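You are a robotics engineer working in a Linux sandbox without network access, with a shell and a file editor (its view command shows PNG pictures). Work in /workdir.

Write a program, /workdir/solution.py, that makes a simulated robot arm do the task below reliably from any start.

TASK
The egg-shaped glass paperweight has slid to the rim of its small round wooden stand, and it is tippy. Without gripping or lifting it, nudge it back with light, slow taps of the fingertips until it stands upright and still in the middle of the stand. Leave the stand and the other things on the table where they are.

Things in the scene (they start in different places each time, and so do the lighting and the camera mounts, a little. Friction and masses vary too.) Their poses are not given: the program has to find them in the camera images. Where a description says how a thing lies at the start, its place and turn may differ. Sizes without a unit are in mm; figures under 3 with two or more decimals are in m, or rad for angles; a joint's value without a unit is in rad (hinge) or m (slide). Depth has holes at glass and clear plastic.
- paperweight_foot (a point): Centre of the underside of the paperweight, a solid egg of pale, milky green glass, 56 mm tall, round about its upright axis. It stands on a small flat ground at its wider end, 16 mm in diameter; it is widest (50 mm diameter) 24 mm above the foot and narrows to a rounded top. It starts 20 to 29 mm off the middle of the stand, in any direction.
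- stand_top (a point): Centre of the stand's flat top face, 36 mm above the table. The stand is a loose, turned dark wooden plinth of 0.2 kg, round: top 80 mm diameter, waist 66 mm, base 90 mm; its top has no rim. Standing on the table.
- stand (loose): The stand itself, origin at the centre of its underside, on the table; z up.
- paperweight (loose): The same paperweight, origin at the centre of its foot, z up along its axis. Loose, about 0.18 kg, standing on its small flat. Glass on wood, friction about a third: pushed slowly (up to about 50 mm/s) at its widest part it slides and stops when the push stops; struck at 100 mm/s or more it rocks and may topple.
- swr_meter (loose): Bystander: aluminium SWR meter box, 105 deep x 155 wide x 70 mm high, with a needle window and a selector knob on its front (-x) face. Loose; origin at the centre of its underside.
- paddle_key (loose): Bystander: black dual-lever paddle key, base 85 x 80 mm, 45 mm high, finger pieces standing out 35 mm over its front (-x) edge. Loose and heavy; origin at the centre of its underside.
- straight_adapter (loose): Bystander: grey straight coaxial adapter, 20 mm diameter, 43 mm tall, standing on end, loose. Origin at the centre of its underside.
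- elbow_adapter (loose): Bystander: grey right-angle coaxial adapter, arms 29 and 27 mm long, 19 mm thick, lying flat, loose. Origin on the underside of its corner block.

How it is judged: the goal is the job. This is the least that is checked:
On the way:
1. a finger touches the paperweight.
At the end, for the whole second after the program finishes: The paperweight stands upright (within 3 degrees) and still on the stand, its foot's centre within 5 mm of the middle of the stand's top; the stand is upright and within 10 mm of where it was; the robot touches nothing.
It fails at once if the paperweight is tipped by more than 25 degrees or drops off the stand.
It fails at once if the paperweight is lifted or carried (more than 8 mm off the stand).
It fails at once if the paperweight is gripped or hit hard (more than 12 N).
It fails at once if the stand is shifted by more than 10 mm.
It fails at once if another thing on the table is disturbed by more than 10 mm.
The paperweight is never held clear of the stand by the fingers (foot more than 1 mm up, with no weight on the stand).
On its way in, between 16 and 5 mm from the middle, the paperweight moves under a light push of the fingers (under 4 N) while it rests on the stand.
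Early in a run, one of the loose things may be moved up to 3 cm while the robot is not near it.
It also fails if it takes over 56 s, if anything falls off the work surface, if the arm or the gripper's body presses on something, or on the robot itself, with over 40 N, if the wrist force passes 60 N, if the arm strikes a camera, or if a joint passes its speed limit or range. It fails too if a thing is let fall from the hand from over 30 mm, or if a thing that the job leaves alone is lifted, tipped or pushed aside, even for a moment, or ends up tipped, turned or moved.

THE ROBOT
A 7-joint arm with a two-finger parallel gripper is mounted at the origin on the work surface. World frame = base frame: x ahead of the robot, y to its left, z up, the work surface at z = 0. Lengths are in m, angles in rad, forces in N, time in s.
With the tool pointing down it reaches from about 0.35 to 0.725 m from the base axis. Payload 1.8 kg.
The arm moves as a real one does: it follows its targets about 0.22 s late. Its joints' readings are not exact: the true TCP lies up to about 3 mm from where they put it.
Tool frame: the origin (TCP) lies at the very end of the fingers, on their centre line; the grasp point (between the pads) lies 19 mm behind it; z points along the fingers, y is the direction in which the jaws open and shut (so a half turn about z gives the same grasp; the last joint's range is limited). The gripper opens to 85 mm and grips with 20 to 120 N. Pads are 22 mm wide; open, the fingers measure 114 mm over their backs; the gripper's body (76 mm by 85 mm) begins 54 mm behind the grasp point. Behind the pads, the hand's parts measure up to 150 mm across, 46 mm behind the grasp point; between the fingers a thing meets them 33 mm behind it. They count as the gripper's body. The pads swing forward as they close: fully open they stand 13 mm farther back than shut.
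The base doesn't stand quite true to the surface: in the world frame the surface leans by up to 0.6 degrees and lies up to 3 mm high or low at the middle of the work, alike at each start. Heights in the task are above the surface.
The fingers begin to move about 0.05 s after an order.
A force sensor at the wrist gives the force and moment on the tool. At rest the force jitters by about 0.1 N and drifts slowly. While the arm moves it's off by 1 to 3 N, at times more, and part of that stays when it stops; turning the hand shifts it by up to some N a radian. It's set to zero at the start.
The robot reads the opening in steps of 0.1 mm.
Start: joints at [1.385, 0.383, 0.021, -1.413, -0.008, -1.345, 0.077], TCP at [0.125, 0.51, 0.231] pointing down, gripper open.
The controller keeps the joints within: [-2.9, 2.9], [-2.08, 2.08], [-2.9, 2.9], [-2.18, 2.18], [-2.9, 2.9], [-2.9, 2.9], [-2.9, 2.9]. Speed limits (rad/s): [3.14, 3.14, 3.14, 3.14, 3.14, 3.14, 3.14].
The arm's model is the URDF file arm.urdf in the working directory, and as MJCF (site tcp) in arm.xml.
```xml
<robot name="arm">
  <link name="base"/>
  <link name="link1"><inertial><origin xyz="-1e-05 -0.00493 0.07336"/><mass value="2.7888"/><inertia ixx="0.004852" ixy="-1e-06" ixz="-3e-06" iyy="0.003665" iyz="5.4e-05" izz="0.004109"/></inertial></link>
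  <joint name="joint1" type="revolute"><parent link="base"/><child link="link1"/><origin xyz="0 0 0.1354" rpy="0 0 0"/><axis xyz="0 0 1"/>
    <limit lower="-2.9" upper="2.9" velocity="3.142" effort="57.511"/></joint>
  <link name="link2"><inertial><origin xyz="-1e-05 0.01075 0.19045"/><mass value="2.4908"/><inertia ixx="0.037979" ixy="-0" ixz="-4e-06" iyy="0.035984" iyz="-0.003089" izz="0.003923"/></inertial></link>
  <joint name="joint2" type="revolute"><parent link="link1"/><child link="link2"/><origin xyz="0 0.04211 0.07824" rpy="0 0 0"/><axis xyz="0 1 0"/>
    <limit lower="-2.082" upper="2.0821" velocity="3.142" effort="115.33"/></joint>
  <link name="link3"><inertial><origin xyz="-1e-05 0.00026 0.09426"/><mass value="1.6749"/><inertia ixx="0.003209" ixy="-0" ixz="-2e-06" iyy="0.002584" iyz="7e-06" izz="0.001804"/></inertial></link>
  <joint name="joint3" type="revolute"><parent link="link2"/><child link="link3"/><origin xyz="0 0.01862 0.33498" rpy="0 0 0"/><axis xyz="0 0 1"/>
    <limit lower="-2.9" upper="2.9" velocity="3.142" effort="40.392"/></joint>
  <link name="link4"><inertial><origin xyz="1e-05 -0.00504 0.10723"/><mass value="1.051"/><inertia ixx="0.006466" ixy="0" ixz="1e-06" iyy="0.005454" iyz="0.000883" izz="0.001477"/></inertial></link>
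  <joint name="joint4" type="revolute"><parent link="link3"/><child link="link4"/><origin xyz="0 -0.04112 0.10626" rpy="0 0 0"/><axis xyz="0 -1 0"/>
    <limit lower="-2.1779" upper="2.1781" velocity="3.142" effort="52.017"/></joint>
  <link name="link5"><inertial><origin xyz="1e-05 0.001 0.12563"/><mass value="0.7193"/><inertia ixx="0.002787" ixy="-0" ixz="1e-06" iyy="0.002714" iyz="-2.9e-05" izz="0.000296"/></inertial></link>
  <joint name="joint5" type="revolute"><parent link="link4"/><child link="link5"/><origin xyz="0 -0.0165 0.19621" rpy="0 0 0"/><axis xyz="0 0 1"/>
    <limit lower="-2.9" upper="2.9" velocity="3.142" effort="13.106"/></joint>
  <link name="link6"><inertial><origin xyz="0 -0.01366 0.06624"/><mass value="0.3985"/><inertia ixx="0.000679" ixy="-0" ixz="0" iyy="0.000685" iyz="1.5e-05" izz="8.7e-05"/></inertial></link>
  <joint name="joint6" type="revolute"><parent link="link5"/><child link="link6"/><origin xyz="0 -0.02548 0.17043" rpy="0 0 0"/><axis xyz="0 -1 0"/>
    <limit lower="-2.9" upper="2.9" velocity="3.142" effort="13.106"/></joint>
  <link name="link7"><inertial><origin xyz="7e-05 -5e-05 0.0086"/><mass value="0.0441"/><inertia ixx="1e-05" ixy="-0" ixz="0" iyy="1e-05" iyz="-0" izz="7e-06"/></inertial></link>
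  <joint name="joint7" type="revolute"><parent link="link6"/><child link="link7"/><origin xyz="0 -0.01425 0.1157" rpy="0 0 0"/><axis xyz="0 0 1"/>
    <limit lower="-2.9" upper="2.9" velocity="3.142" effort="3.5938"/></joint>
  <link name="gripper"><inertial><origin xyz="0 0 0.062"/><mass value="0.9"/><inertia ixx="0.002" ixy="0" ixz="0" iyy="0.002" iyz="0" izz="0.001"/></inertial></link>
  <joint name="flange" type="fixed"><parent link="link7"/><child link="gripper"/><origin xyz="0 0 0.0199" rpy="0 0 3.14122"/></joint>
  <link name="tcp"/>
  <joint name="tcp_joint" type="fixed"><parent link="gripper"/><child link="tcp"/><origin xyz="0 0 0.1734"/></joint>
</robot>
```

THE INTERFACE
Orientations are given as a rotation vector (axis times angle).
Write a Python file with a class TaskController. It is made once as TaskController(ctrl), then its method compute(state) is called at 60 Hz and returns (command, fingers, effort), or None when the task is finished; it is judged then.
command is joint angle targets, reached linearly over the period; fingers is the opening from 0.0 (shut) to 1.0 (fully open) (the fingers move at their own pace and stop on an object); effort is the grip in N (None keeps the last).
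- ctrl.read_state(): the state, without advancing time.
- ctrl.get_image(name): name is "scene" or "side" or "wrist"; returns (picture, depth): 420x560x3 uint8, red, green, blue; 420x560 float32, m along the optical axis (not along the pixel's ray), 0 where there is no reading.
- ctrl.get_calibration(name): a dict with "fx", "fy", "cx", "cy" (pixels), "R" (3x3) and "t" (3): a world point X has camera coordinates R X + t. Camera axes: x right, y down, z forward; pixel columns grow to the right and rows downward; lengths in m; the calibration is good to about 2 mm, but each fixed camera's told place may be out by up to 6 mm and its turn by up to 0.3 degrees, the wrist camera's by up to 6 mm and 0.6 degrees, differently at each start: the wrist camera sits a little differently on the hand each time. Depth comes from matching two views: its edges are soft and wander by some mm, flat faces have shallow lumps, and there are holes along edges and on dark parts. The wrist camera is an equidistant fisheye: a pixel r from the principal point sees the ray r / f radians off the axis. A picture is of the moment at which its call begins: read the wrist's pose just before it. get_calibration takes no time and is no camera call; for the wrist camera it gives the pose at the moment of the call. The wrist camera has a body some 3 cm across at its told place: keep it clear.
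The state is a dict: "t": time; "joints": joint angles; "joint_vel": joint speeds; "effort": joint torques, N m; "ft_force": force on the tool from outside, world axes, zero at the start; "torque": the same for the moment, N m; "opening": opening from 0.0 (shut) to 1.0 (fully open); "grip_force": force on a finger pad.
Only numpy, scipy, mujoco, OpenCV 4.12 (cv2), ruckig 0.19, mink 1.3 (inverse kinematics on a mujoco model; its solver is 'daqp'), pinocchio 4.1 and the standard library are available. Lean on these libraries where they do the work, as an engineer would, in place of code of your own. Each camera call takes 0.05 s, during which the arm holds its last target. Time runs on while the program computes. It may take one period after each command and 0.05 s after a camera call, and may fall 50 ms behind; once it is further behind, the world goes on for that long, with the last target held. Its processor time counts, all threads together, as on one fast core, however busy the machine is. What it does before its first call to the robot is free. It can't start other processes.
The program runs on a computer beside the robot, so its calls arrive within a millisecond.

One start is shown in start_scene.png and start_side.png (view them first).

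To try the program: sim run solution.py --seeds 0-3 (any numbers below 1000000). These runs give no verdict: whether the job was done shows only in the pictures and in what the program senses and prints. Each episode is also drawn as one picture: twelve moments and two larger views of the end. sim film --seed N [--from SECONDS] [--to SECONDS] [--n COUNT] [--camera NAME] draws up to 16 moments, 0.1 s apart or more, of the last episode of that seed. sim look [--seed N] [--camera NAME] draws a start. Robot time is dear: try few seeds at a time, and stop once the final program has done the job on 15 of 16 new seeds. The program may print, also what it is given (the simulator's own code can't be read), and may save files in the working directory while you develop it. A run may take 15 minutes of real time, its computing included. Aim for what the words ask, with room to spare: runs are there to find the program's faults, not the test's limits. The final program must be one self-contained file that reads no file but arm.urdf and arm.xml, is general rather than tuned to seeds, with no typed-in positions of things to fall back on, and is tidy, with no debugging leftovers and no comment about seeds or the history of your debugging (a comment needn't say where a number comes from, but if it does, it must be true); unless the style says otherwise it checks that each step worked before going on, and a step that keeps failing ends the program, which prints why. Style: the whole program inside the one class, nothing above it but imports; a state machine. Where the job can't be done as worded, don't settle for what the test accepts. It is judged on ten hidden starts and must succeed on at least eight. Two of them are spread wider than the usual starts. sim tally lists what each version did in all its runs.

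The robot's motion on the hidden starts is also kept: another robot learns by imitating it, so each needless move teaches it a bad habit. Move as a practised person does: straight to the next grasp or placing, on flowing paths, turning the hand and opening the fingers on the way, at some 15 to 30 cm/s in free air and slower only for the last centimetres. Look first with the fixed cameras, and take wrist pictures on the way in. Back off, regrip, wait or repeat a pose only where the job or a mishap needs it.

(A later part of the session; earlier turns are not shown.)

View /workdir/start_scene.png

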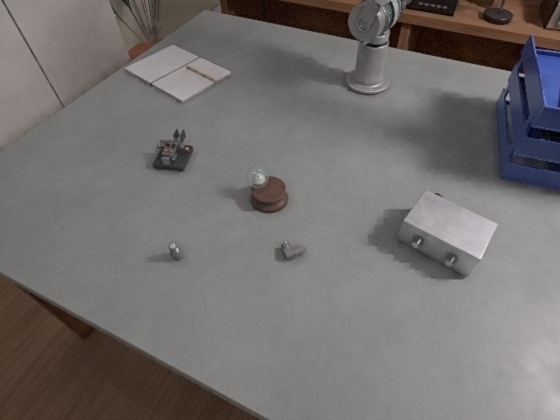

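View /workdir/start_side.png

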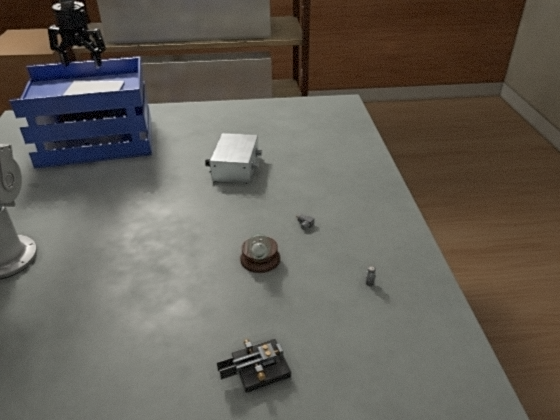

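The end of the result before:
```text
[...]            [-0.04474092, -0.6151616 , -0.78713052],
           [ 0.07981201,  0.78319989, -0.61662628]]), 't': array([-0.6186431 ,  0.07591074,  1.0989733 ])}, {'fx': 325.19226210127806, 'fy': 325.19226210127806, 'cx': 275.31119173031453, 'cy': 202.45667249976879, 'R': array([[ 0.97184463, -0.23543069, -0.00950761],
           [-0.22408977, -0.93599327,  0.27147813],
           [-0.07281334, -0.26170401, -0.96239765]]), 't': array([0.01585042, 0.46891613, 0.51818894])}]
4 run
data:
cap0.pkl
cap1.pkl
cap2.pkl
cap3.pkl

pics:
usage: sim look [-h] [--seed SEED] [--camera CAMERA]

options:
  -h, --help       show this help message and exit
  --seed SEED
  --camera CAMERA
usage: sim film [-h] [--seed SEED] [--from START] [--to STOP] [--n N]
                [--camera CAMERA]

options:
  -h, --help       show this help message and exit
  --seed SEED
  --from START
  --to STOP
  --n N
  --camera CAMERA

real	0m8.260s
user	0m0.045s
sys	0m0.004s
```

```bash
cd /workdir; cat > v.py <<'E'
import numpy as np,pickle,cv2
rows=[]
for k in range(4):
    d=pickle.load(open(f'data/cap{k}.pkl','rb'))
    row=[]
    for n in ('scene','side'):
        (im,dp),c=d[n]
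        v,u=np.mgrid[:420,:560]
        P=(np.stack([(u-c['cx'])/c['fx']*dp,(v-c['cy'])/c['fy']*dp,dp],-1)-c['t'])@c['R']
        i=im.astype(int)
        m=(i[...,0]>1.25*i[...,1])&(dp>0)&(abs(P[...,2]-.03)<.02)&(abs(P[...,0]-.55)<.2)&(abs(P[...,1])<.3)
        uu,vv=int(np.median(u[m])),int(np.median(v[m]))
        print(k,n,np.median(P[m],0),-c['R'].T@c['t'])
        s=np.s_[vv-45:vv+30,uu-38:uu+37]
        z=cv2.applyColorMap(np.clip((P[...,2]+.01)/.11*255,0,255).astype(np.uint8),cv2.COLORMAP_TURBO);z[dp==0]=0
        row+=[im[s][...,::-1],z[s]]
    rows.append(np.hstack(row))
cv2.imwrite('o.png',cv2.resize(np.vstack(rows),None,fx=4.5,fy=4.5,interpolation=cv2.INTER_NEAREST))
cv2.imwrite('o2.png',np.hstack([d['wrist'][0][0][...,::-1],cv2.applyColorMap(np.clip(d['wrist'][0][1]*500,0,255).astype(np.uint8),cv2.COLORMAP_TURBO)]))
import mujoco
m=mujoco.MjModel.from_xml_path('arm.xml');D=mujoco.MjData(m);D.qpos[:]=d['st']['joints'];mujoco.mj_kinematics(m,D)
R=D.site_xmat[0].reshape(3,3);p=D.site_xpos[0];c=d['wrist'][1]
print(R,p, R.T@(-c['R'].T@c['t']-p), R.T@c['R'].T)
E
python3 v.py
```

View /workdir/o.png

View /workdir/o2.png

```text
0 scene [0.57641923 0.18155504 0.02197365] [1.05984806 0.19890135 0.64778805]
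0 side [0.54984456 0.18055294 0.02392967] [ 0.55168786 -0.87940828  0.75996757]
1 scene [ 0.54361168 -0.05685593  0.02469155] [1.07624836 0.22659028 0.67187461]
1 side [ 0.53949027 -0.09485893  0.01987612] [ 0.547858   -0.87537045  0.78168673]
2 scene [ 0.53101824 -0.10670533  0.0309531 ] [1.07546596 0.21115598 0.67322149]
2 side [ 0.51882486 -0.13702588  0.0167785 ] [ 0.53173316 -0.86995048  0.74610325]
3 scene [ 0.56095127 -0.08671461  0.03697493] [1.05687256 0.22050299 0.68604345]
3 side [ 0.55269358 -0.13231558  0.01840493] [ 0.55218952 -0.89380771  0.74562188]
[[ 0.2356874   0.97178435 -0.009307  ]
 [ 0.97182172 -0.2357117  -0.00159105]
 [-0.00373993 -0.00866975 -0.99995542]] [0.12170647 0.50951634 0.22942984] [ 0.06760307 -0.01189277 -0.14228276] [[ 2.90431472e-04 -9.63449035e-01 -2.67891530e-01]
 [ 9.99999608e-01  5.03990828e-04 -7.28422131e-04]
 [ 8.36812474e-04 -2.67891213e-01  9.63448804e-01]]
```

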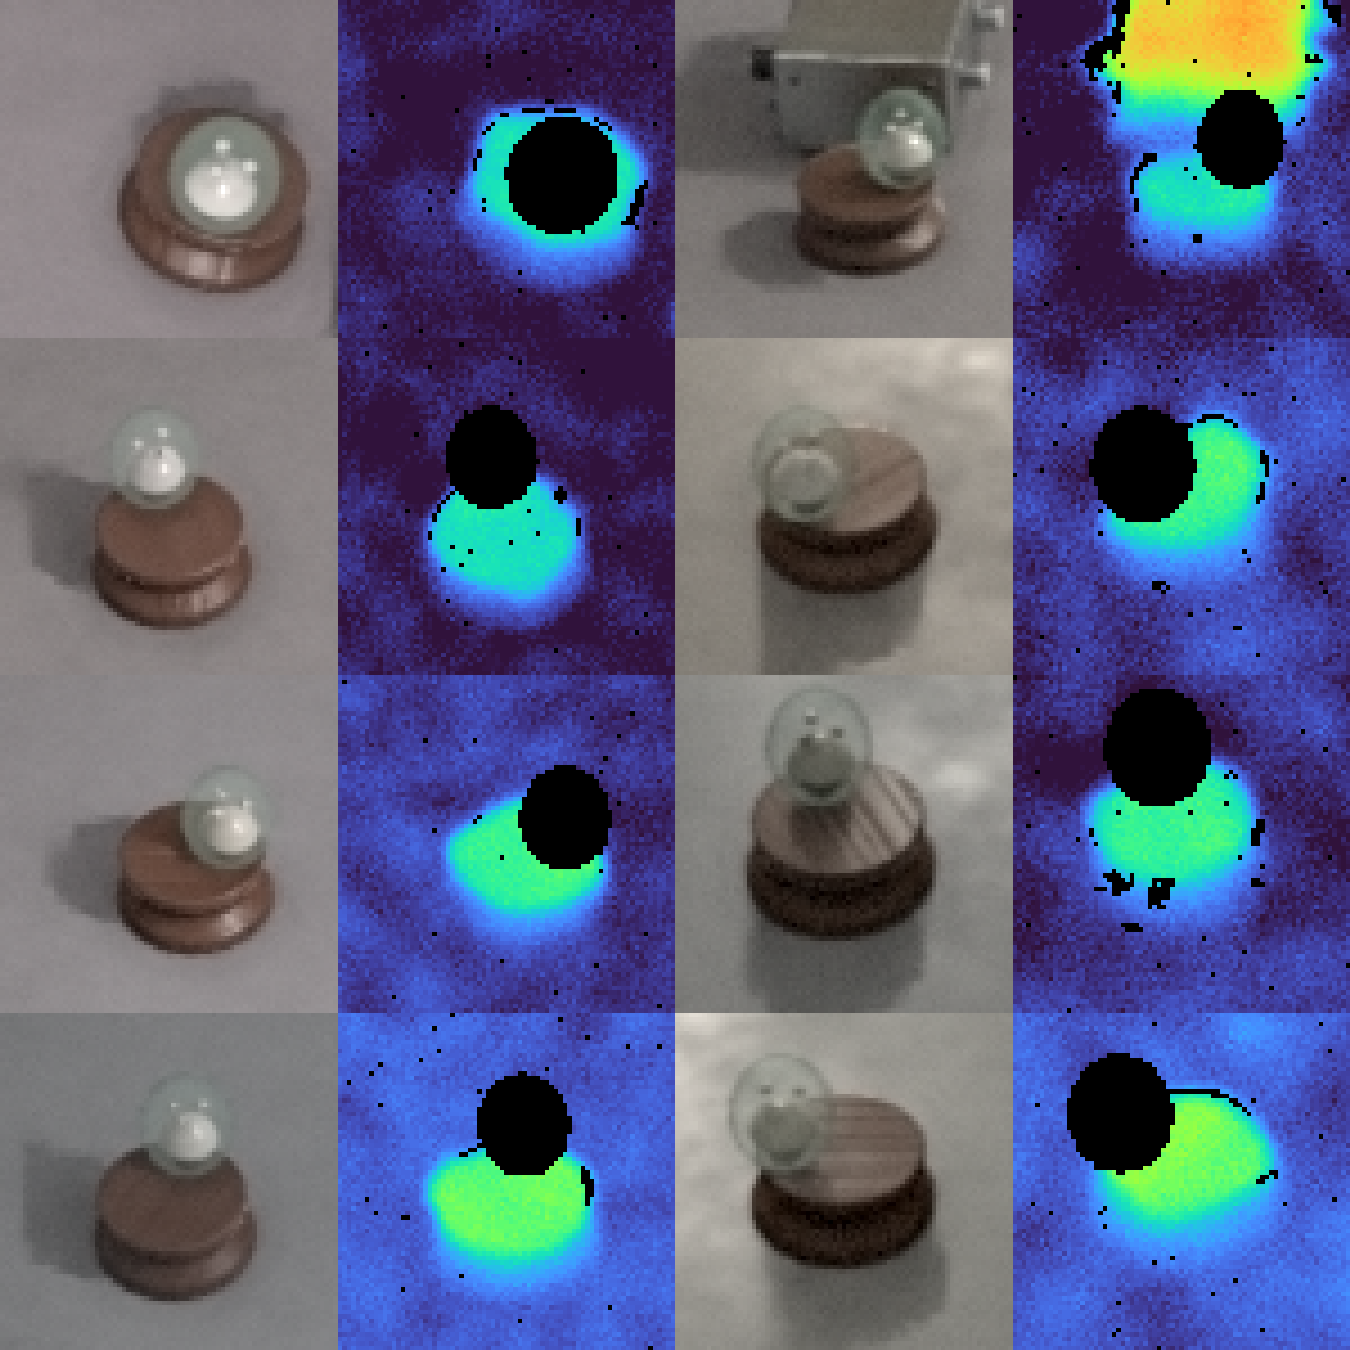

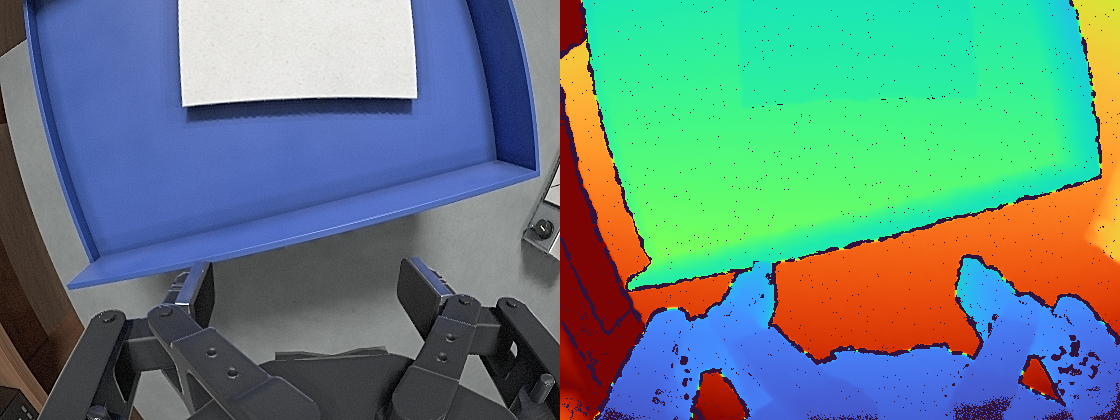

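```bash
cd /workdir; sim run cap.py --seeds 4-11 >/dev/null; cat > v.py <<'E'
import numpy as np,pickle,cv2
T=[];I=[]
for k in range(12):
    d=pickle.load(open(f'data/cap{k}.pkl','rb'))
    H=np.full((300,250),-1.)
    for n in ('scene','side'):
        (im,dp),c=d[n]
        v,u=np.mgrid[:420,:560]
        P=((np.stack([(u-c['cx'])/c['fx']*dp,(v-c['cy'])/c['fy']*dp,dp],-1)-c['t'])@c['R'])[dp>0]
        i=((.75-P[:,1])/.004).astype(int);j=((P[:,0]+.1)/.004).astype(int);m=(i>=0)&(i<300)&(j>=0)&(j<250)
        np.maximum.at(H,(i[m],j[m]),P[m,2])
    print(k,np.percentile(H[20:100,60:130],[90,99,99.9]).round(3))
    z=cv2.applyColorMap(np.clip(H/.25*255,0,255).astype(np.uint8),cv2.COLORMAP_TURBO);z[H<-.5]=0
    cv2.circle(z,(56,60),3,(255,255,255),-1)
    T.append(z);I.append(cv2.resize(d['scene'][0][0][...,::-1],(400,300)))
cv2.imwrite('o.png',cv2.resize(np.vstack([np.hstack(T[i:i+4]) for i in (0,4,8)]),None,fx=1.5,fy=1.5))
cv2.imwrite('o2.png',np.vstack([np.hstack(I[i:i+4]) for i in (0,4,8)]))
E
python3 v.py
```

View /workdir/o.png

View /workdir/o2.png

```text
0 [0.183 0.364 0.394]
1 [0.187 0.313 0.384]
2 [0.178 0.333 0.393]
3 [0.174 0.329 0.401]
4 [0.184 0.301 0.397]
5 [0.158 0.32  0.401]
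6 [0.188 0.359 0.434]
7 [0.17  0.328 0.39 ]
8 [0.17  0.302 0.388]
9 [0.165 0.338 0.395]
10 [0.175 0.334 0.397]
11 [0.171 0.319 0.405]
```

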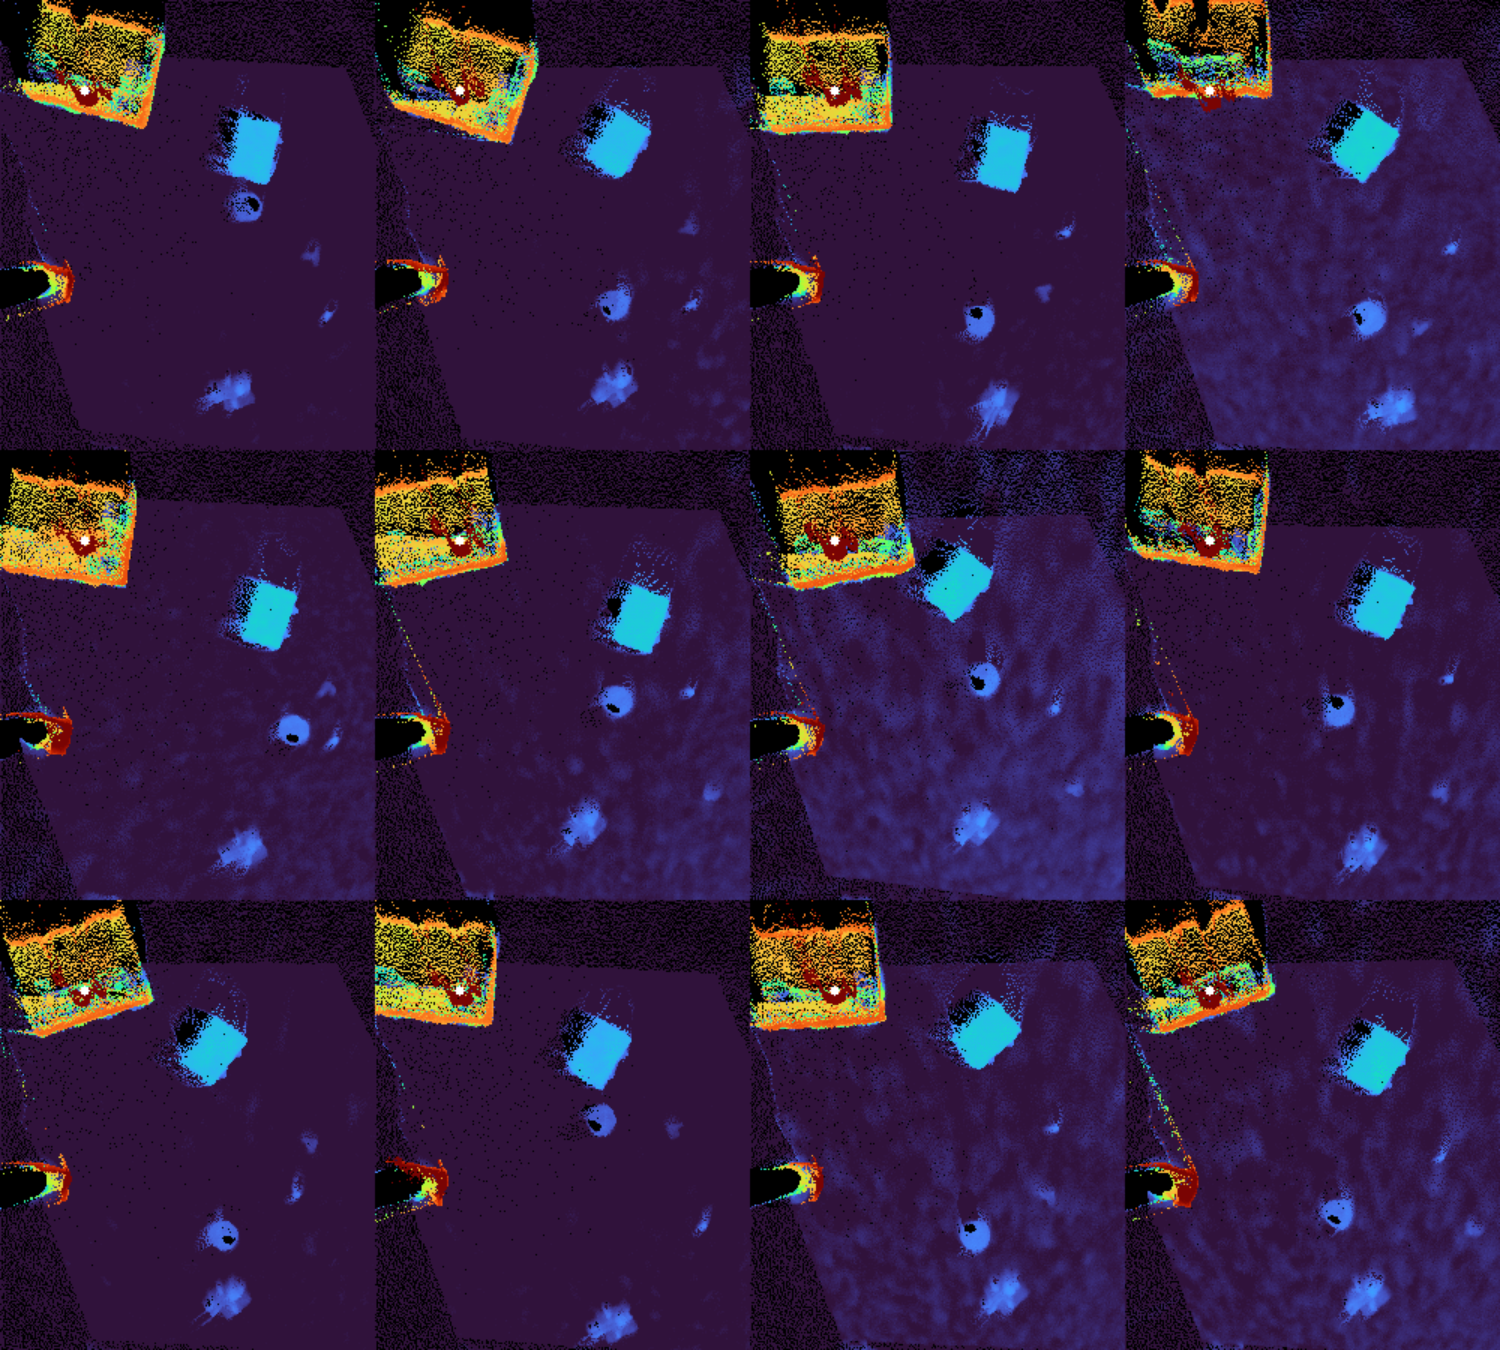

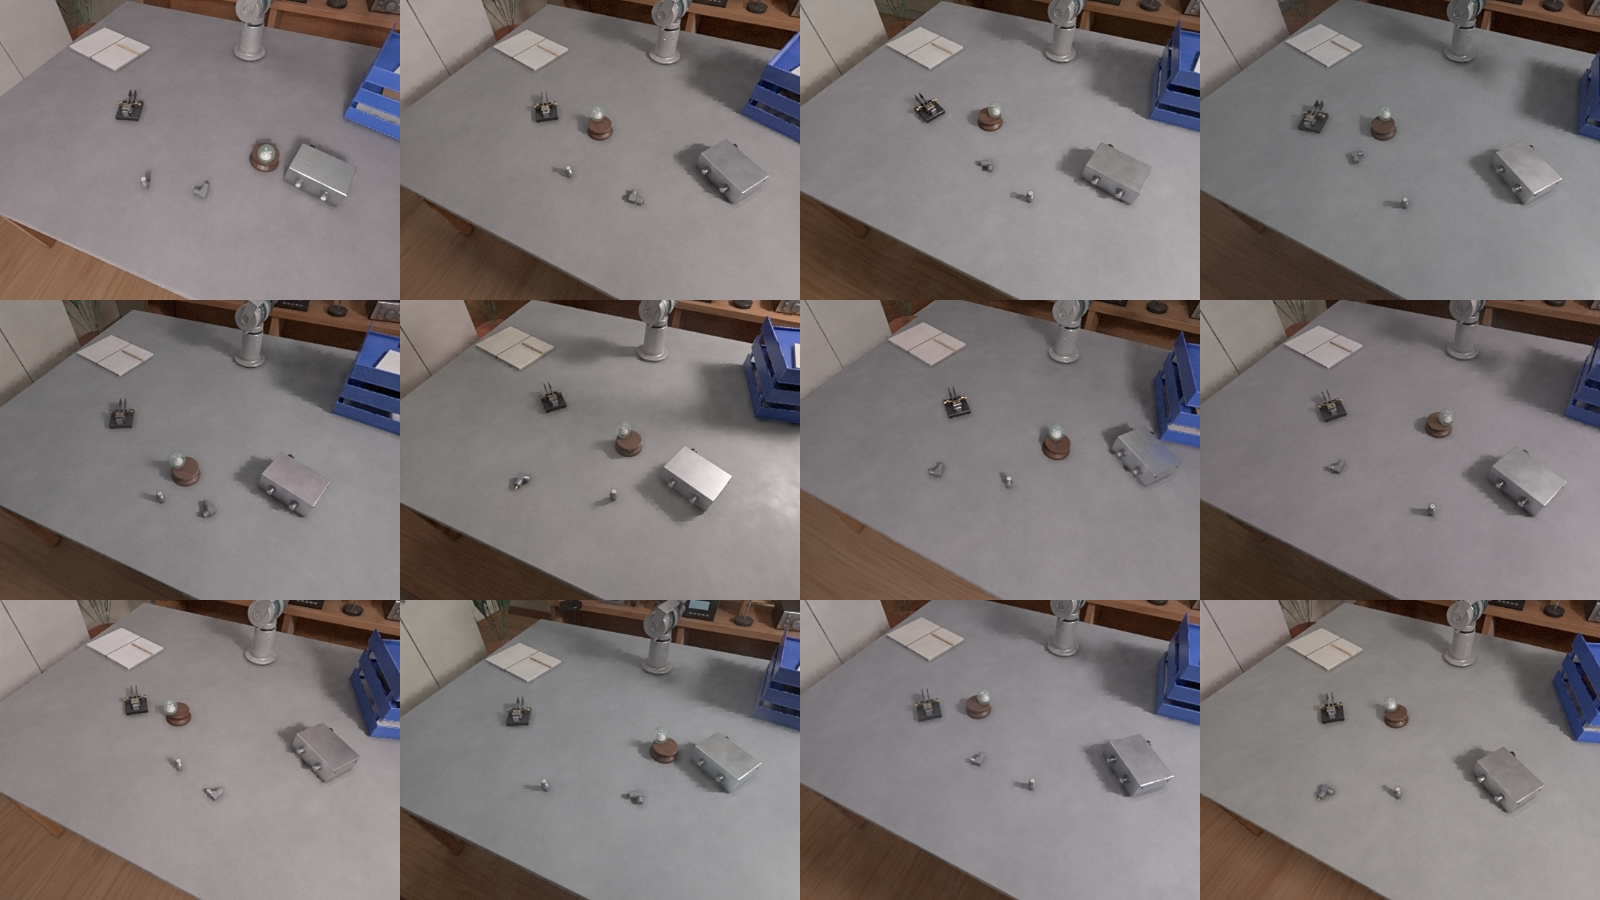

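```bash
cd /workdir; cat > probe.py <<'E'
import numpy as np, pickle, glob, cv2, mujoco, mink
from scipy.spatial.transform import Rotation as Rot
class TaskController:
    def __init__(s, ctrl):
        s.c=ctrl; s.m=mujoco.MjModel.from_xml_path('arm.xml'); s.cfg=mink.Configuration(s.m)
        s.task=mink.FrameTask('tcp','site',1.,.3); s.post=mink.PostureTask(s.m,cost=[0,0,.01,0,.01,0,0]); s.post.set_target(np.zeros(7))
        s.g=s.run(); s.log=[]; s.tr=[]
    def fixed(s,n):
        im,dp=s.c.get_image(n);c=s.c.get_calibration(n);o=-c['R'].T@c['t']
        h=cv2.morphologyEx((dp==0).astype(np.uint8),cv2.MORPH_OPEN,cv2.getStructuringElement(cv2.MORPH_ELLIPSE,(9,9)))
        _,_,S,C=cv2.connectedComponentsWithStats(h)
        for a,(u,v) in zip(S[1:,4],C[1:]):
            r=np.array([(u-c['cx'])/c['fx'],(v-c['cy'])/c['fy'],1])@c['R'];k=(.063-o[2])/r[2];p=o+k*r
            if k>0 and .35<p[0]<.75 and abs(p[1])<.3 and .7<a/(np.pi*(.026*c['fx']/k)**2)<1.5: break
        v,u=np.mgrid[int(v)-45:int(v)+45,int(u)-45:int(u)+45];d=dp[v,u]
        P=(np.stack([(u-c['cx'])/c['fx']*d,(v-c['cy'])/c['fy']*d,d],-1)-c['t'])@c['R']
        i=im[v,u].astype(int);m=(i[...,0]>1.2*i[...,1])&(d>0)&(P[...,2]>.02)
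        return p,P[m].mean(0)
    def ik(s,p,yaw):
        R=Rot.from_euler('z',yaw).as_matrix()@np.diag([1,-1,-1.])
        s.task.set_target(mink.SE3.from_rotation_and_translation(mink.SO3.from_matrix(R),p))
        for _ in range(2): s.cfg.integrate_inplace(mink.solve_ik(s.cfg,[s.task,s.post],1/60,'daqp',damping=1e-6),1/60)
        s.cmd=np.r_[p,yaw]
        return s.cfg.q.copy()
    def pic(s,tag):
        st=s.c.read_state();c=s.c.get_calibration('wrist');s.log.append((tag,st,c,s.c.get_image('wrist')))
    def run(s):
        s.cfg.update(s.st['joints']);T=s.cfg.get_transform_frame_to_world('tcp','site');p0=T.translation().copy();R=T.rotation().as_matrix();y0=np.arctan2(R[1,0],R[0,0])
        s.pic('start')
        a,b=s.fixed('scene'),s.fixed('side');e=(a[0]+b[0])/2;d=(a[1]+b[1])/2-e;print(a,b)
        az=np.arctan2(e[1],e[0]);y1=(np.arctan2(d[1],d[0])+np.pi/2-az+np.pi/2)%np.pi-np.pi/2+az
        pol=lambda p:np.array([np.hypot(p[0],p[1]),np.arctan2(p[1],p[0])])
        sm=lambda u:(lambda u:u**3*(10-15*u+6*u*u))(np.clip(u,0,1))
        for k in range(420):
            t=k/60;u=sm(t/3.6);r,th=pol(p0)+(pol(e)-pol(p0))*u
            z=p0[2]+(.036-p0[2])*sm((t-2.2)/3.3)
            if k in (170,200,230,260,380,410): s.pic(k)
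            yield s.ik(np.array([r*np.cos(th),r*np.sin(th),z]),y0+(y1-y0)*u),1.,None
        for k in range(30): yield s.cfg.q.copy(),.87,None
        s.pic('narrow')
        pickle.dump((s.log,s.tr,a,b),open('/workdir/data/p_%.3f_%.3f.pkl'%tuple(e[:2]),'wb'))
    def compute(s,st):
        s.st=st; r=next(s.g,None)
        if r: s.tr.append((st,s.cmd,r[0]))
        return r
E
sim run probe.py --seeds 0-3; ls data pics; cat > v.py <<'E'
import numpy as np,pickle,cv2,glob
rows=[]
for f in sorted(glob.glob('data/p_*')):
    L=pickle.load(open(f,'rb'))[0]
    im,dp=L[-1][3];z=cv2.applyColorMap(np.clip((dp-.05)*1400,0,255).astype(np.uint8),cv2.COLORMAP_TURBO);z[dp==0]=0
    rows.append(np.hstack([L[3][3][0][...,::-1],im[...,::-1],z]))
cv2.imwrite('o.png',np.vstack(rows))
E
python3 v.py
```

View /workdir/o.png

```text
seed 0: ran (9.3 s)
  peaks (forces smoothed over 0.04 s; joint_speed as a share of its limit): {'wrist_N': 1.12, 'joint_speed': 0.26}
  printed:
    (array([ 0.51907244, -0.10155311,  0.063     ]), array([ 0.55821023, -0.09158766,  0.03485287])) (array([ 0.52499446, -0.10380498,  0.063     ]), array([ 0.55001704, -0.13031511,  0.02861276]))
seed 1: ran (9.3 s)
  peaks (forces smoothed over 0.04 s; joint_speed as a share of its limit): {'wrist_N': 0.9, 'joint_speed': 0.24}
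  printed:
    (array([0.58865383, 0.20048383, 0.063     ]), array([0.56999417, 0.19205433, 0.02451917])) (array([0.58308808, 0.18535307, 0.063     ]), array([0.55426031, 0.18481349, 0.02674593]))
seed 2: ran (9.3 s)
  peaks (forces smoothed over 0.04 s; joint_speed as a share of its limit): {'wrist_N': 1.08, 'joint_speed': 0.25}
  printed:
    (array([ 0.5225545 , -0.07635998,  0.063     ]), array([ 0.54076206, -0.05912155,  0.02533092])) (array([ 0.52321817, -0.08414196,  0.063     ]), array([ 0.5412808 , -0.09184501,  0.02520453]))
seed 3: ran (9.3 s)
  peaks (forces smoothed over 0.04 s; joint_speed as a share of its limit): {'wrist_N': 1.05, 'joint_speed': 0.26}
  printed:
    (array([ 0.5093792 , -0.08402335,  0.063     ]), array([ 0.52684983, -0.10758587,  0.03115382])) (array([ 0.50771293, -0.09491877,  0.063     ]), array([ 0.51170582, -0.13318021,  0.0255716 ]))
seed 0 drawn, picture: /workdir/pics/film_16_0.png
seed 1 drawn, picture: /workdir/pics/film_16_1.png
seed 2 drawn, picture: /workdir/pics/film_16_2.png
seed 3 drawn, picture: /workdir/pics/film_16_3.png
4 run
data:
cap0.pkl
cap1.pkl
cap10.pkl
cap11.pkl
cap2.pkl
cap3.pkl
cap4.pkl
cap5.pkl
cap6.pkl
cap7.pkl
cap8.pkl
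cap9.pkl
p_0.509_-0.089.pkl
p_0.522_-0.103.pkl
p_0.523_-0.080.pkl
p_0.586_0.193.pkl

pics:
film_16_0.png
film_16_1.png
film_16_2.png
film_16_3.png
```

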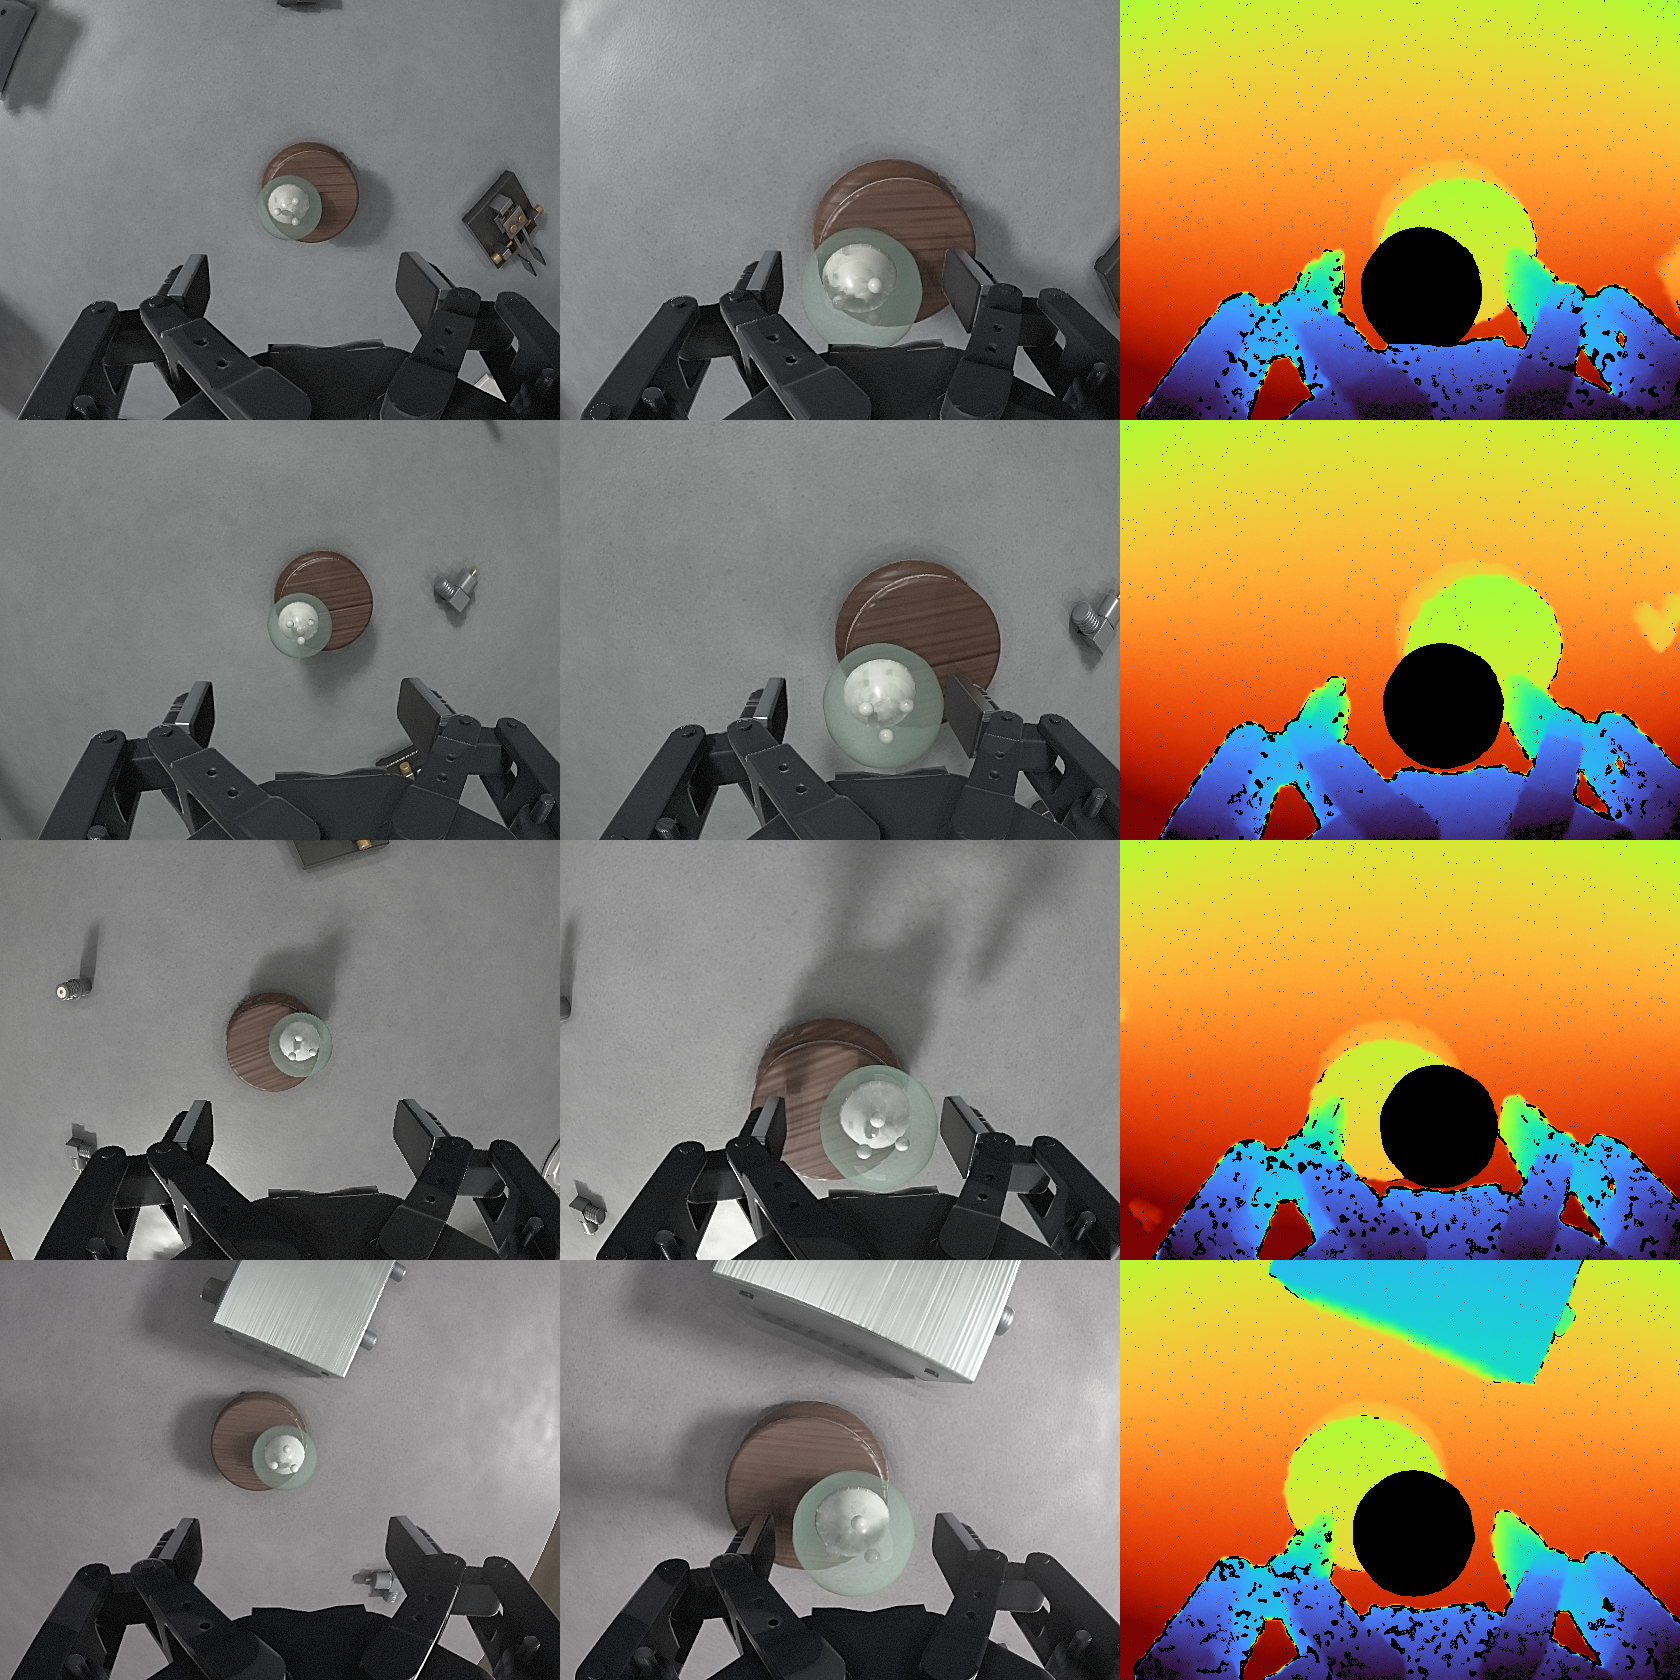

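```bash
cd /workdir; cat > v.py <<'E'
import numpy as np,pickle,cv2,glob,mujoco
from scipy.optimize import least_squares
m=mujoco.MjModel.from_xml_path('arm.xml');D=mujoco.MjData(m)
def fk(q):
    D.qpos[:]=q;mujoco.mj_kinematics(m,D);return D.site_xpos[0].copy(),D.site_xmat[0].reshape(3,3).copy()
def rays(c,u,v):
    x=(u-c['cx'])/c['fx'];y=(v-c['cy'])/c['fy'];r=np.hypot(x,y)+1e-9;k=np.tan(r)/r
    return np.stack([x*k,y*k,np.ones_like(x)],-1)@c['R']
rows=[]
for f in sorted(glob.glob('data/p_*')):
    L,tr,a,b=pickle.load(open(f,'rb'));print(f)
    for tag,st,c,(im,dp) in L:
        v,u=np.mgrid[:420,:560];o=-c['R'].T@c['t'];ry=rays(c,u,v);P=o+ry*dp[...,None]
        p,R=fk(st['joints']);Q=(P-p)@R
        s=''
        for sg in(-1,1):
            k=(dp>0)&(Q[...,2]>-.045)&(Q[...,2]<0)&(abs(Q[...,0])<.025)&(sg*Q[...,1]>.02)&(sg*Q[...,1]<.07)
            s+=str((np.median(Q[k],0)*1e3).round(1))
        if tag in('start',170): print(tag,s);continue
        h=cv2.morphologyEx((dp==0).astype(np.uint8),cv2.MORPH_OPEN,cv2.getStructuringElement(cv2.MORPH_ELLIPSE,(25,25)))
        cs=cv2.findContours(h,0,1)[0]
        if not cs: continue
        k=max(cs,key=len)[:,0];r=ry[k[:,1],k[:,0]];r=r/-r[:,2:]
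        i=im.astype(float);w=(i[...,0]>1.25*i[...,1])&(dp>0)&(P[...,2]>.024)&(P[...,2]<.05);zt=np.median(P[w,2])
        zs=np.linspace(0,.056,57);rs=.025*np.sqrt(np.clip(1-((zs-.024)/np.where(zs>.024,.032,.0253))**2,0,1))
        def res(x):
            q=o[:2]+r[:,None,:2]*(o[2]-x[2]-zs)[None,:,None]-x[:2]
            return (np.linalg.norm(q,axis=2)-rs).min(1)*1e3
        x=least_squares(res,np.r_[o[:2]+r[:,:2].mean(0)*(o[2]-.06),.036],loss='cauchy',f_scale=.5,x_scale=.01)
        print(tag,s,'tcp',(p*1e3).round(1),'egg',(x.x*1e3).round(1),np.median(abs(x.fun)).round(2),'top',round(zt*1e3,1),'table',round(np.median(P[50:150,:,2])*1e3,1))
    rows.append(np.hstack([im[130:360,170:460,::-1],cv2.cvtColor(np.clip((i[...,0]/(i[...,1]+1)-.9)*400,0,255).astype(np.uint8),8)[130:360,170:460]]))
    for j in (60,120,200,260,330,360,419): st,cmd,q=tr[j];print(j,((fk(st['joints'])[0]-cmd[:3])*1e3).round(2),st['ft_force'].round(2))
cv2.imwrite('o.png',cv2.resize(np.vstack([np.hstack(rows[:2]),np.hstack(rows[2:])]),None,fx=1.6,fy=1.6))
E
python3 v.py
```

View /workdir/o.png

View /workdir/pics/film_16_1.png

```text
data/p_0.509_-0.089.pkl
start [  6.9 -42.8 -33.4][  5.   44.1 -32. ]
170 [  6.9 -42.9 -32.6][  4.3  44.  -32.5]
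200 [  7.  -42.9 -33.3][  4.1  43.9 -33.2] tcp [511.3 -74.6 203.9] egg [503.3 -89.2  27.4] 0.24 top 37.5 table 1.6
230 [  7.3 -43.  -33.8][  4.1  44.  -32.6] tcp [508.8 -89.  158.3] egg [503.8 -88.9  29.1] 0.26 top 37.4 table 1.5
260 [  7.  -43.3 -33.9][  4.1  44.2 -32.8] tcp [508.7 -89.4 104.7] egg [504.5 -88.9  32.4] 0.17 top 37.2 table 1.2
380 [  7.  -43.5 -32.7][ 5.8 43.1 -1.4] tcp [508.6 -89.4  36. ] egg [505.5 -88.7  34.1] 0.23 top 36.9 table 0.9
410 [  7.3 -43.  -33.8][ 5.8 43.3 -1.4] tcp [508.6 -89.3  36. ] egg [505.5 -88.7  34.1] 0.21 top 36.9 table 0.9
narrow [  7.6 -38.3 -31.8][ 7.4 38.  -1.6] tcp [508.6 -89.3  36. ] egg [505.5 -88.7  34.2] 0.22 top 36.9 table 0.9
60 [-45.16  19.41   0.31] [-0.7   0.46 -0.55]
120 [-43.04  79.68  -1.86] [-1.11  0.1   1.19]
200 [ 2.28 12.12 17.98] [-0.22 -0.35 -0.12]
260 [ 0.17  0.05 22.1 ] [-0.72 -0.49 -0.07]
330 [0.06 0.06 1.03] [ 0.38 -1.13 -0.16]
360 [0.04 0.07 0.02] [ 0.4  -0.73 -0.23]
419 [ 0.03  0.11 -0.02] [ 0.36 -0.94 -0.12]
data/p_0.522_-0.103.pkl
start [  4.3 -41.8 -34.2][  1.2  45.3 -33.5]
170 [  4.1 -41.5 -33.4][  1.   45.4 -33.3]
200 [  4.6 -42.2 -33.5][  1.3  45.1 -33.6] tcp [525.2 -87.1 203.7] egg [ 527.1 -107.9   25.5] 0.24 top 39.2 table 3.2
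230 [  4.1 -41.3 -33.6][  1.4  45.3 -33.7] tcp [ 522.3 -102.1  158.3] egg [ 527.9 -106.7   28.7] 0.16 top 38.6 table 2.7
260 [  4.1 -41.8 -33.9][  1.   45.2 -33.6] tcp [ 522.2 -102.7  104.7] egg [ 528.3 -106.4   30.6] 0.18 top 37.9 table 2.1
380 [  4.3 -42.1 -32.8][ 7.5 45.5 -1.5] tcp [ 522.1 -102.6   36. ] egg [ 529.1 -105.5   33.5] 0.16 top 37.1 table 1.2
410 [  3.9 -41.5 -33.2][ 7.6 45.5 -1.6] tcp [ 522.1 -102.6   36. ] egg [ 529.1 -105.5   33.5] 0.16 top 37.1 table 1.2
narrow [  4.6 -36.7 -31.5][ 8.2 41.4 -1.7] tcp [ 522.1 -102.6   36. ] egg [ 529.1 -105.5   33.5] 0.16 top 37.1 table 1.2
60 [-46.48  18.17  -0.15] [0.49 0.27 0.02]
120 [-46.33  80.83  -1.29] [-0.96  1.49 -0.8 ]
200 [ 2.58 12.68 17.83] [ 1.11 -0.28 -1.36]
260 [1.500e-01 1.000e-02 2.212e+01] [ 0.93  0.16 -0.28]
330 [0.04 0.05 1.03] [ 0.25 -0.1  -0.08]
360 [0.05 0.06 0.02] [0.22 0.05 0.14]
419 [ 0.04  0.07 -0.  ] [0.17 0.11 0.01]
data/p_0.523_-0.080.pkl
start [  2.4 -42.8 -31.4][  0.6  44.8 -31.1]
170 [  2.6 -42.9 -31.6][ -0.8  44.6 -32. ]
200 [  3.  -42.5 -32.5][ -0.9  44.6 -31.8] tcp [525.3 -65.  203.6] egg [514.8 -79.5  27.3] 0.22 top 32.9 table -2.3
230 [  3.2 -43.1 -30.8][ -1.   44.5 -31.5] tcp [523.1 -79.7 158.3] egg [515.2 -78.3  26.2] 0.2 top 32.7 table -2.3
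260 [  2.2 -43.2 -31.1][ -1.2  44.6 -31.6] tcp [523.  -80.2 104.7] egg [515.8 -78.4  28.7] 0.17 top 32.7 table -2.3
380 [  2.6 -43.1 -30. ][ -0.8  44.7 -31.2] tcp [522.9 -80.2  36. ] egg [516.3 -79.   31.2] 0.18 top 32.9 table -2.4
410 [  2.2 -42.8 -29.8][ -0.8  44.6 -31.3] tcp [522.9 -80.1  36. ] egg [516.3 -79.   31.2] 0.17 top 32.9 table -2.4
narrow [  2.6 -37.7 -27.6][ -0.5  39.2 -29.6] tcp [522.9 -80.1  36. ] egg [516.3 -79.   31.2] 0.17 top 32.8 table -2.4
60 [-45.12  17.79   0.12] [-0.62 -1.22  2.02]
120 [-46.53  77.41  -1.37] [-1.37 -0.79 -0.85]
200 [ 1.99 12.4  17.74] [-0.19  0.51  0.86]
260 [ 0.15  0.04 22.12] [-2.3   0.15  1.37]
330 [0.05 0.06 1.03] [-2.27 -0.17  0.31]
360 [0.05 0.08 0.03] [-1.99  0.46  0.28]
419 [ 0.03  0.14 -0.01] [-2.09  0.26  0.31]
data/p_0.586_0.193.pkl
start [  4.4 -46.7 -33.5][  2.3  39.6 -33. ]
170 [  4.5 -46.7 -34. ][  1.9  39.6 -32.9]
200 [  4.9 -47.4 -34.3][  2.2  39.5 -32.6] tcp [581.5 204.6 204.9] egg [580.1 193.6  23.7] 0.24 top nan table -2.3
230 [  4.8 -47.2 -32.9][  2.1  39.6 -32.5] tcp [586.  193.  158.4] egg [580.2 194.7  26.6] 0.18 top 24.9 table -2.3
260 [  4.8 -47.5 -33.5][  2.3  39.7 -32.8] tcp [586.  192.9 104.7] egg [580.3 195.2  28.9] 0.17 top 33.3 table -2.3
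380 [  4.1 -47.6 -31.7][  1.7  39.8 -32.5] tcp [585.9 192.8  36. ] egg [580.2 196.   31.5] 0.13 top 34.0 table -2.4
410 [  3.7 -47.6 -31. ][  2.1  39.7 -32.1] tcp [585.8 193.1  36. ] egg [580.2 196.   31.5] 0.14 top 34.0 table -2.4
narrow [  4.2 -42.1 -27.8][  3.1  34.1 -30.5] tcp [585.8 193.1  36. ] egg [580.2 196.   31.5] 0.14 top 34.0 table -2.4
60 [-34.02   5.68  -0.14] [-1.35 -0.73 -1.51]
120 [-55.13  41.33  -0.32] [ 1.26  3.18 -0.61]
200 [-3.29  9.58 18.97] [-1.33  0.7  -0.14]
260 [ 0.16 -0.06 22.14] [2.99 1.08 0.19]
330 [ 0.05 -0.09  1.05] [1.02 0.97 0.06]
360 [ 0.07 -0.14  0.05] [ 0.74  0.98 -0.06]
419 [-0.03  0.15 -0.02] [1.1  1.01 0.34]
numpy/_core/fromnumeric.py:3860: RuntimeWarning: Mean of empty slice.
  return _methods._mean(a, axis=axis, dtype=dtype,
numpy/_core/_methods.py:144: RuntimeWarning: invalid value encountered in scalar divide
  ret = ret.dtype.type(ret / rcount)
```

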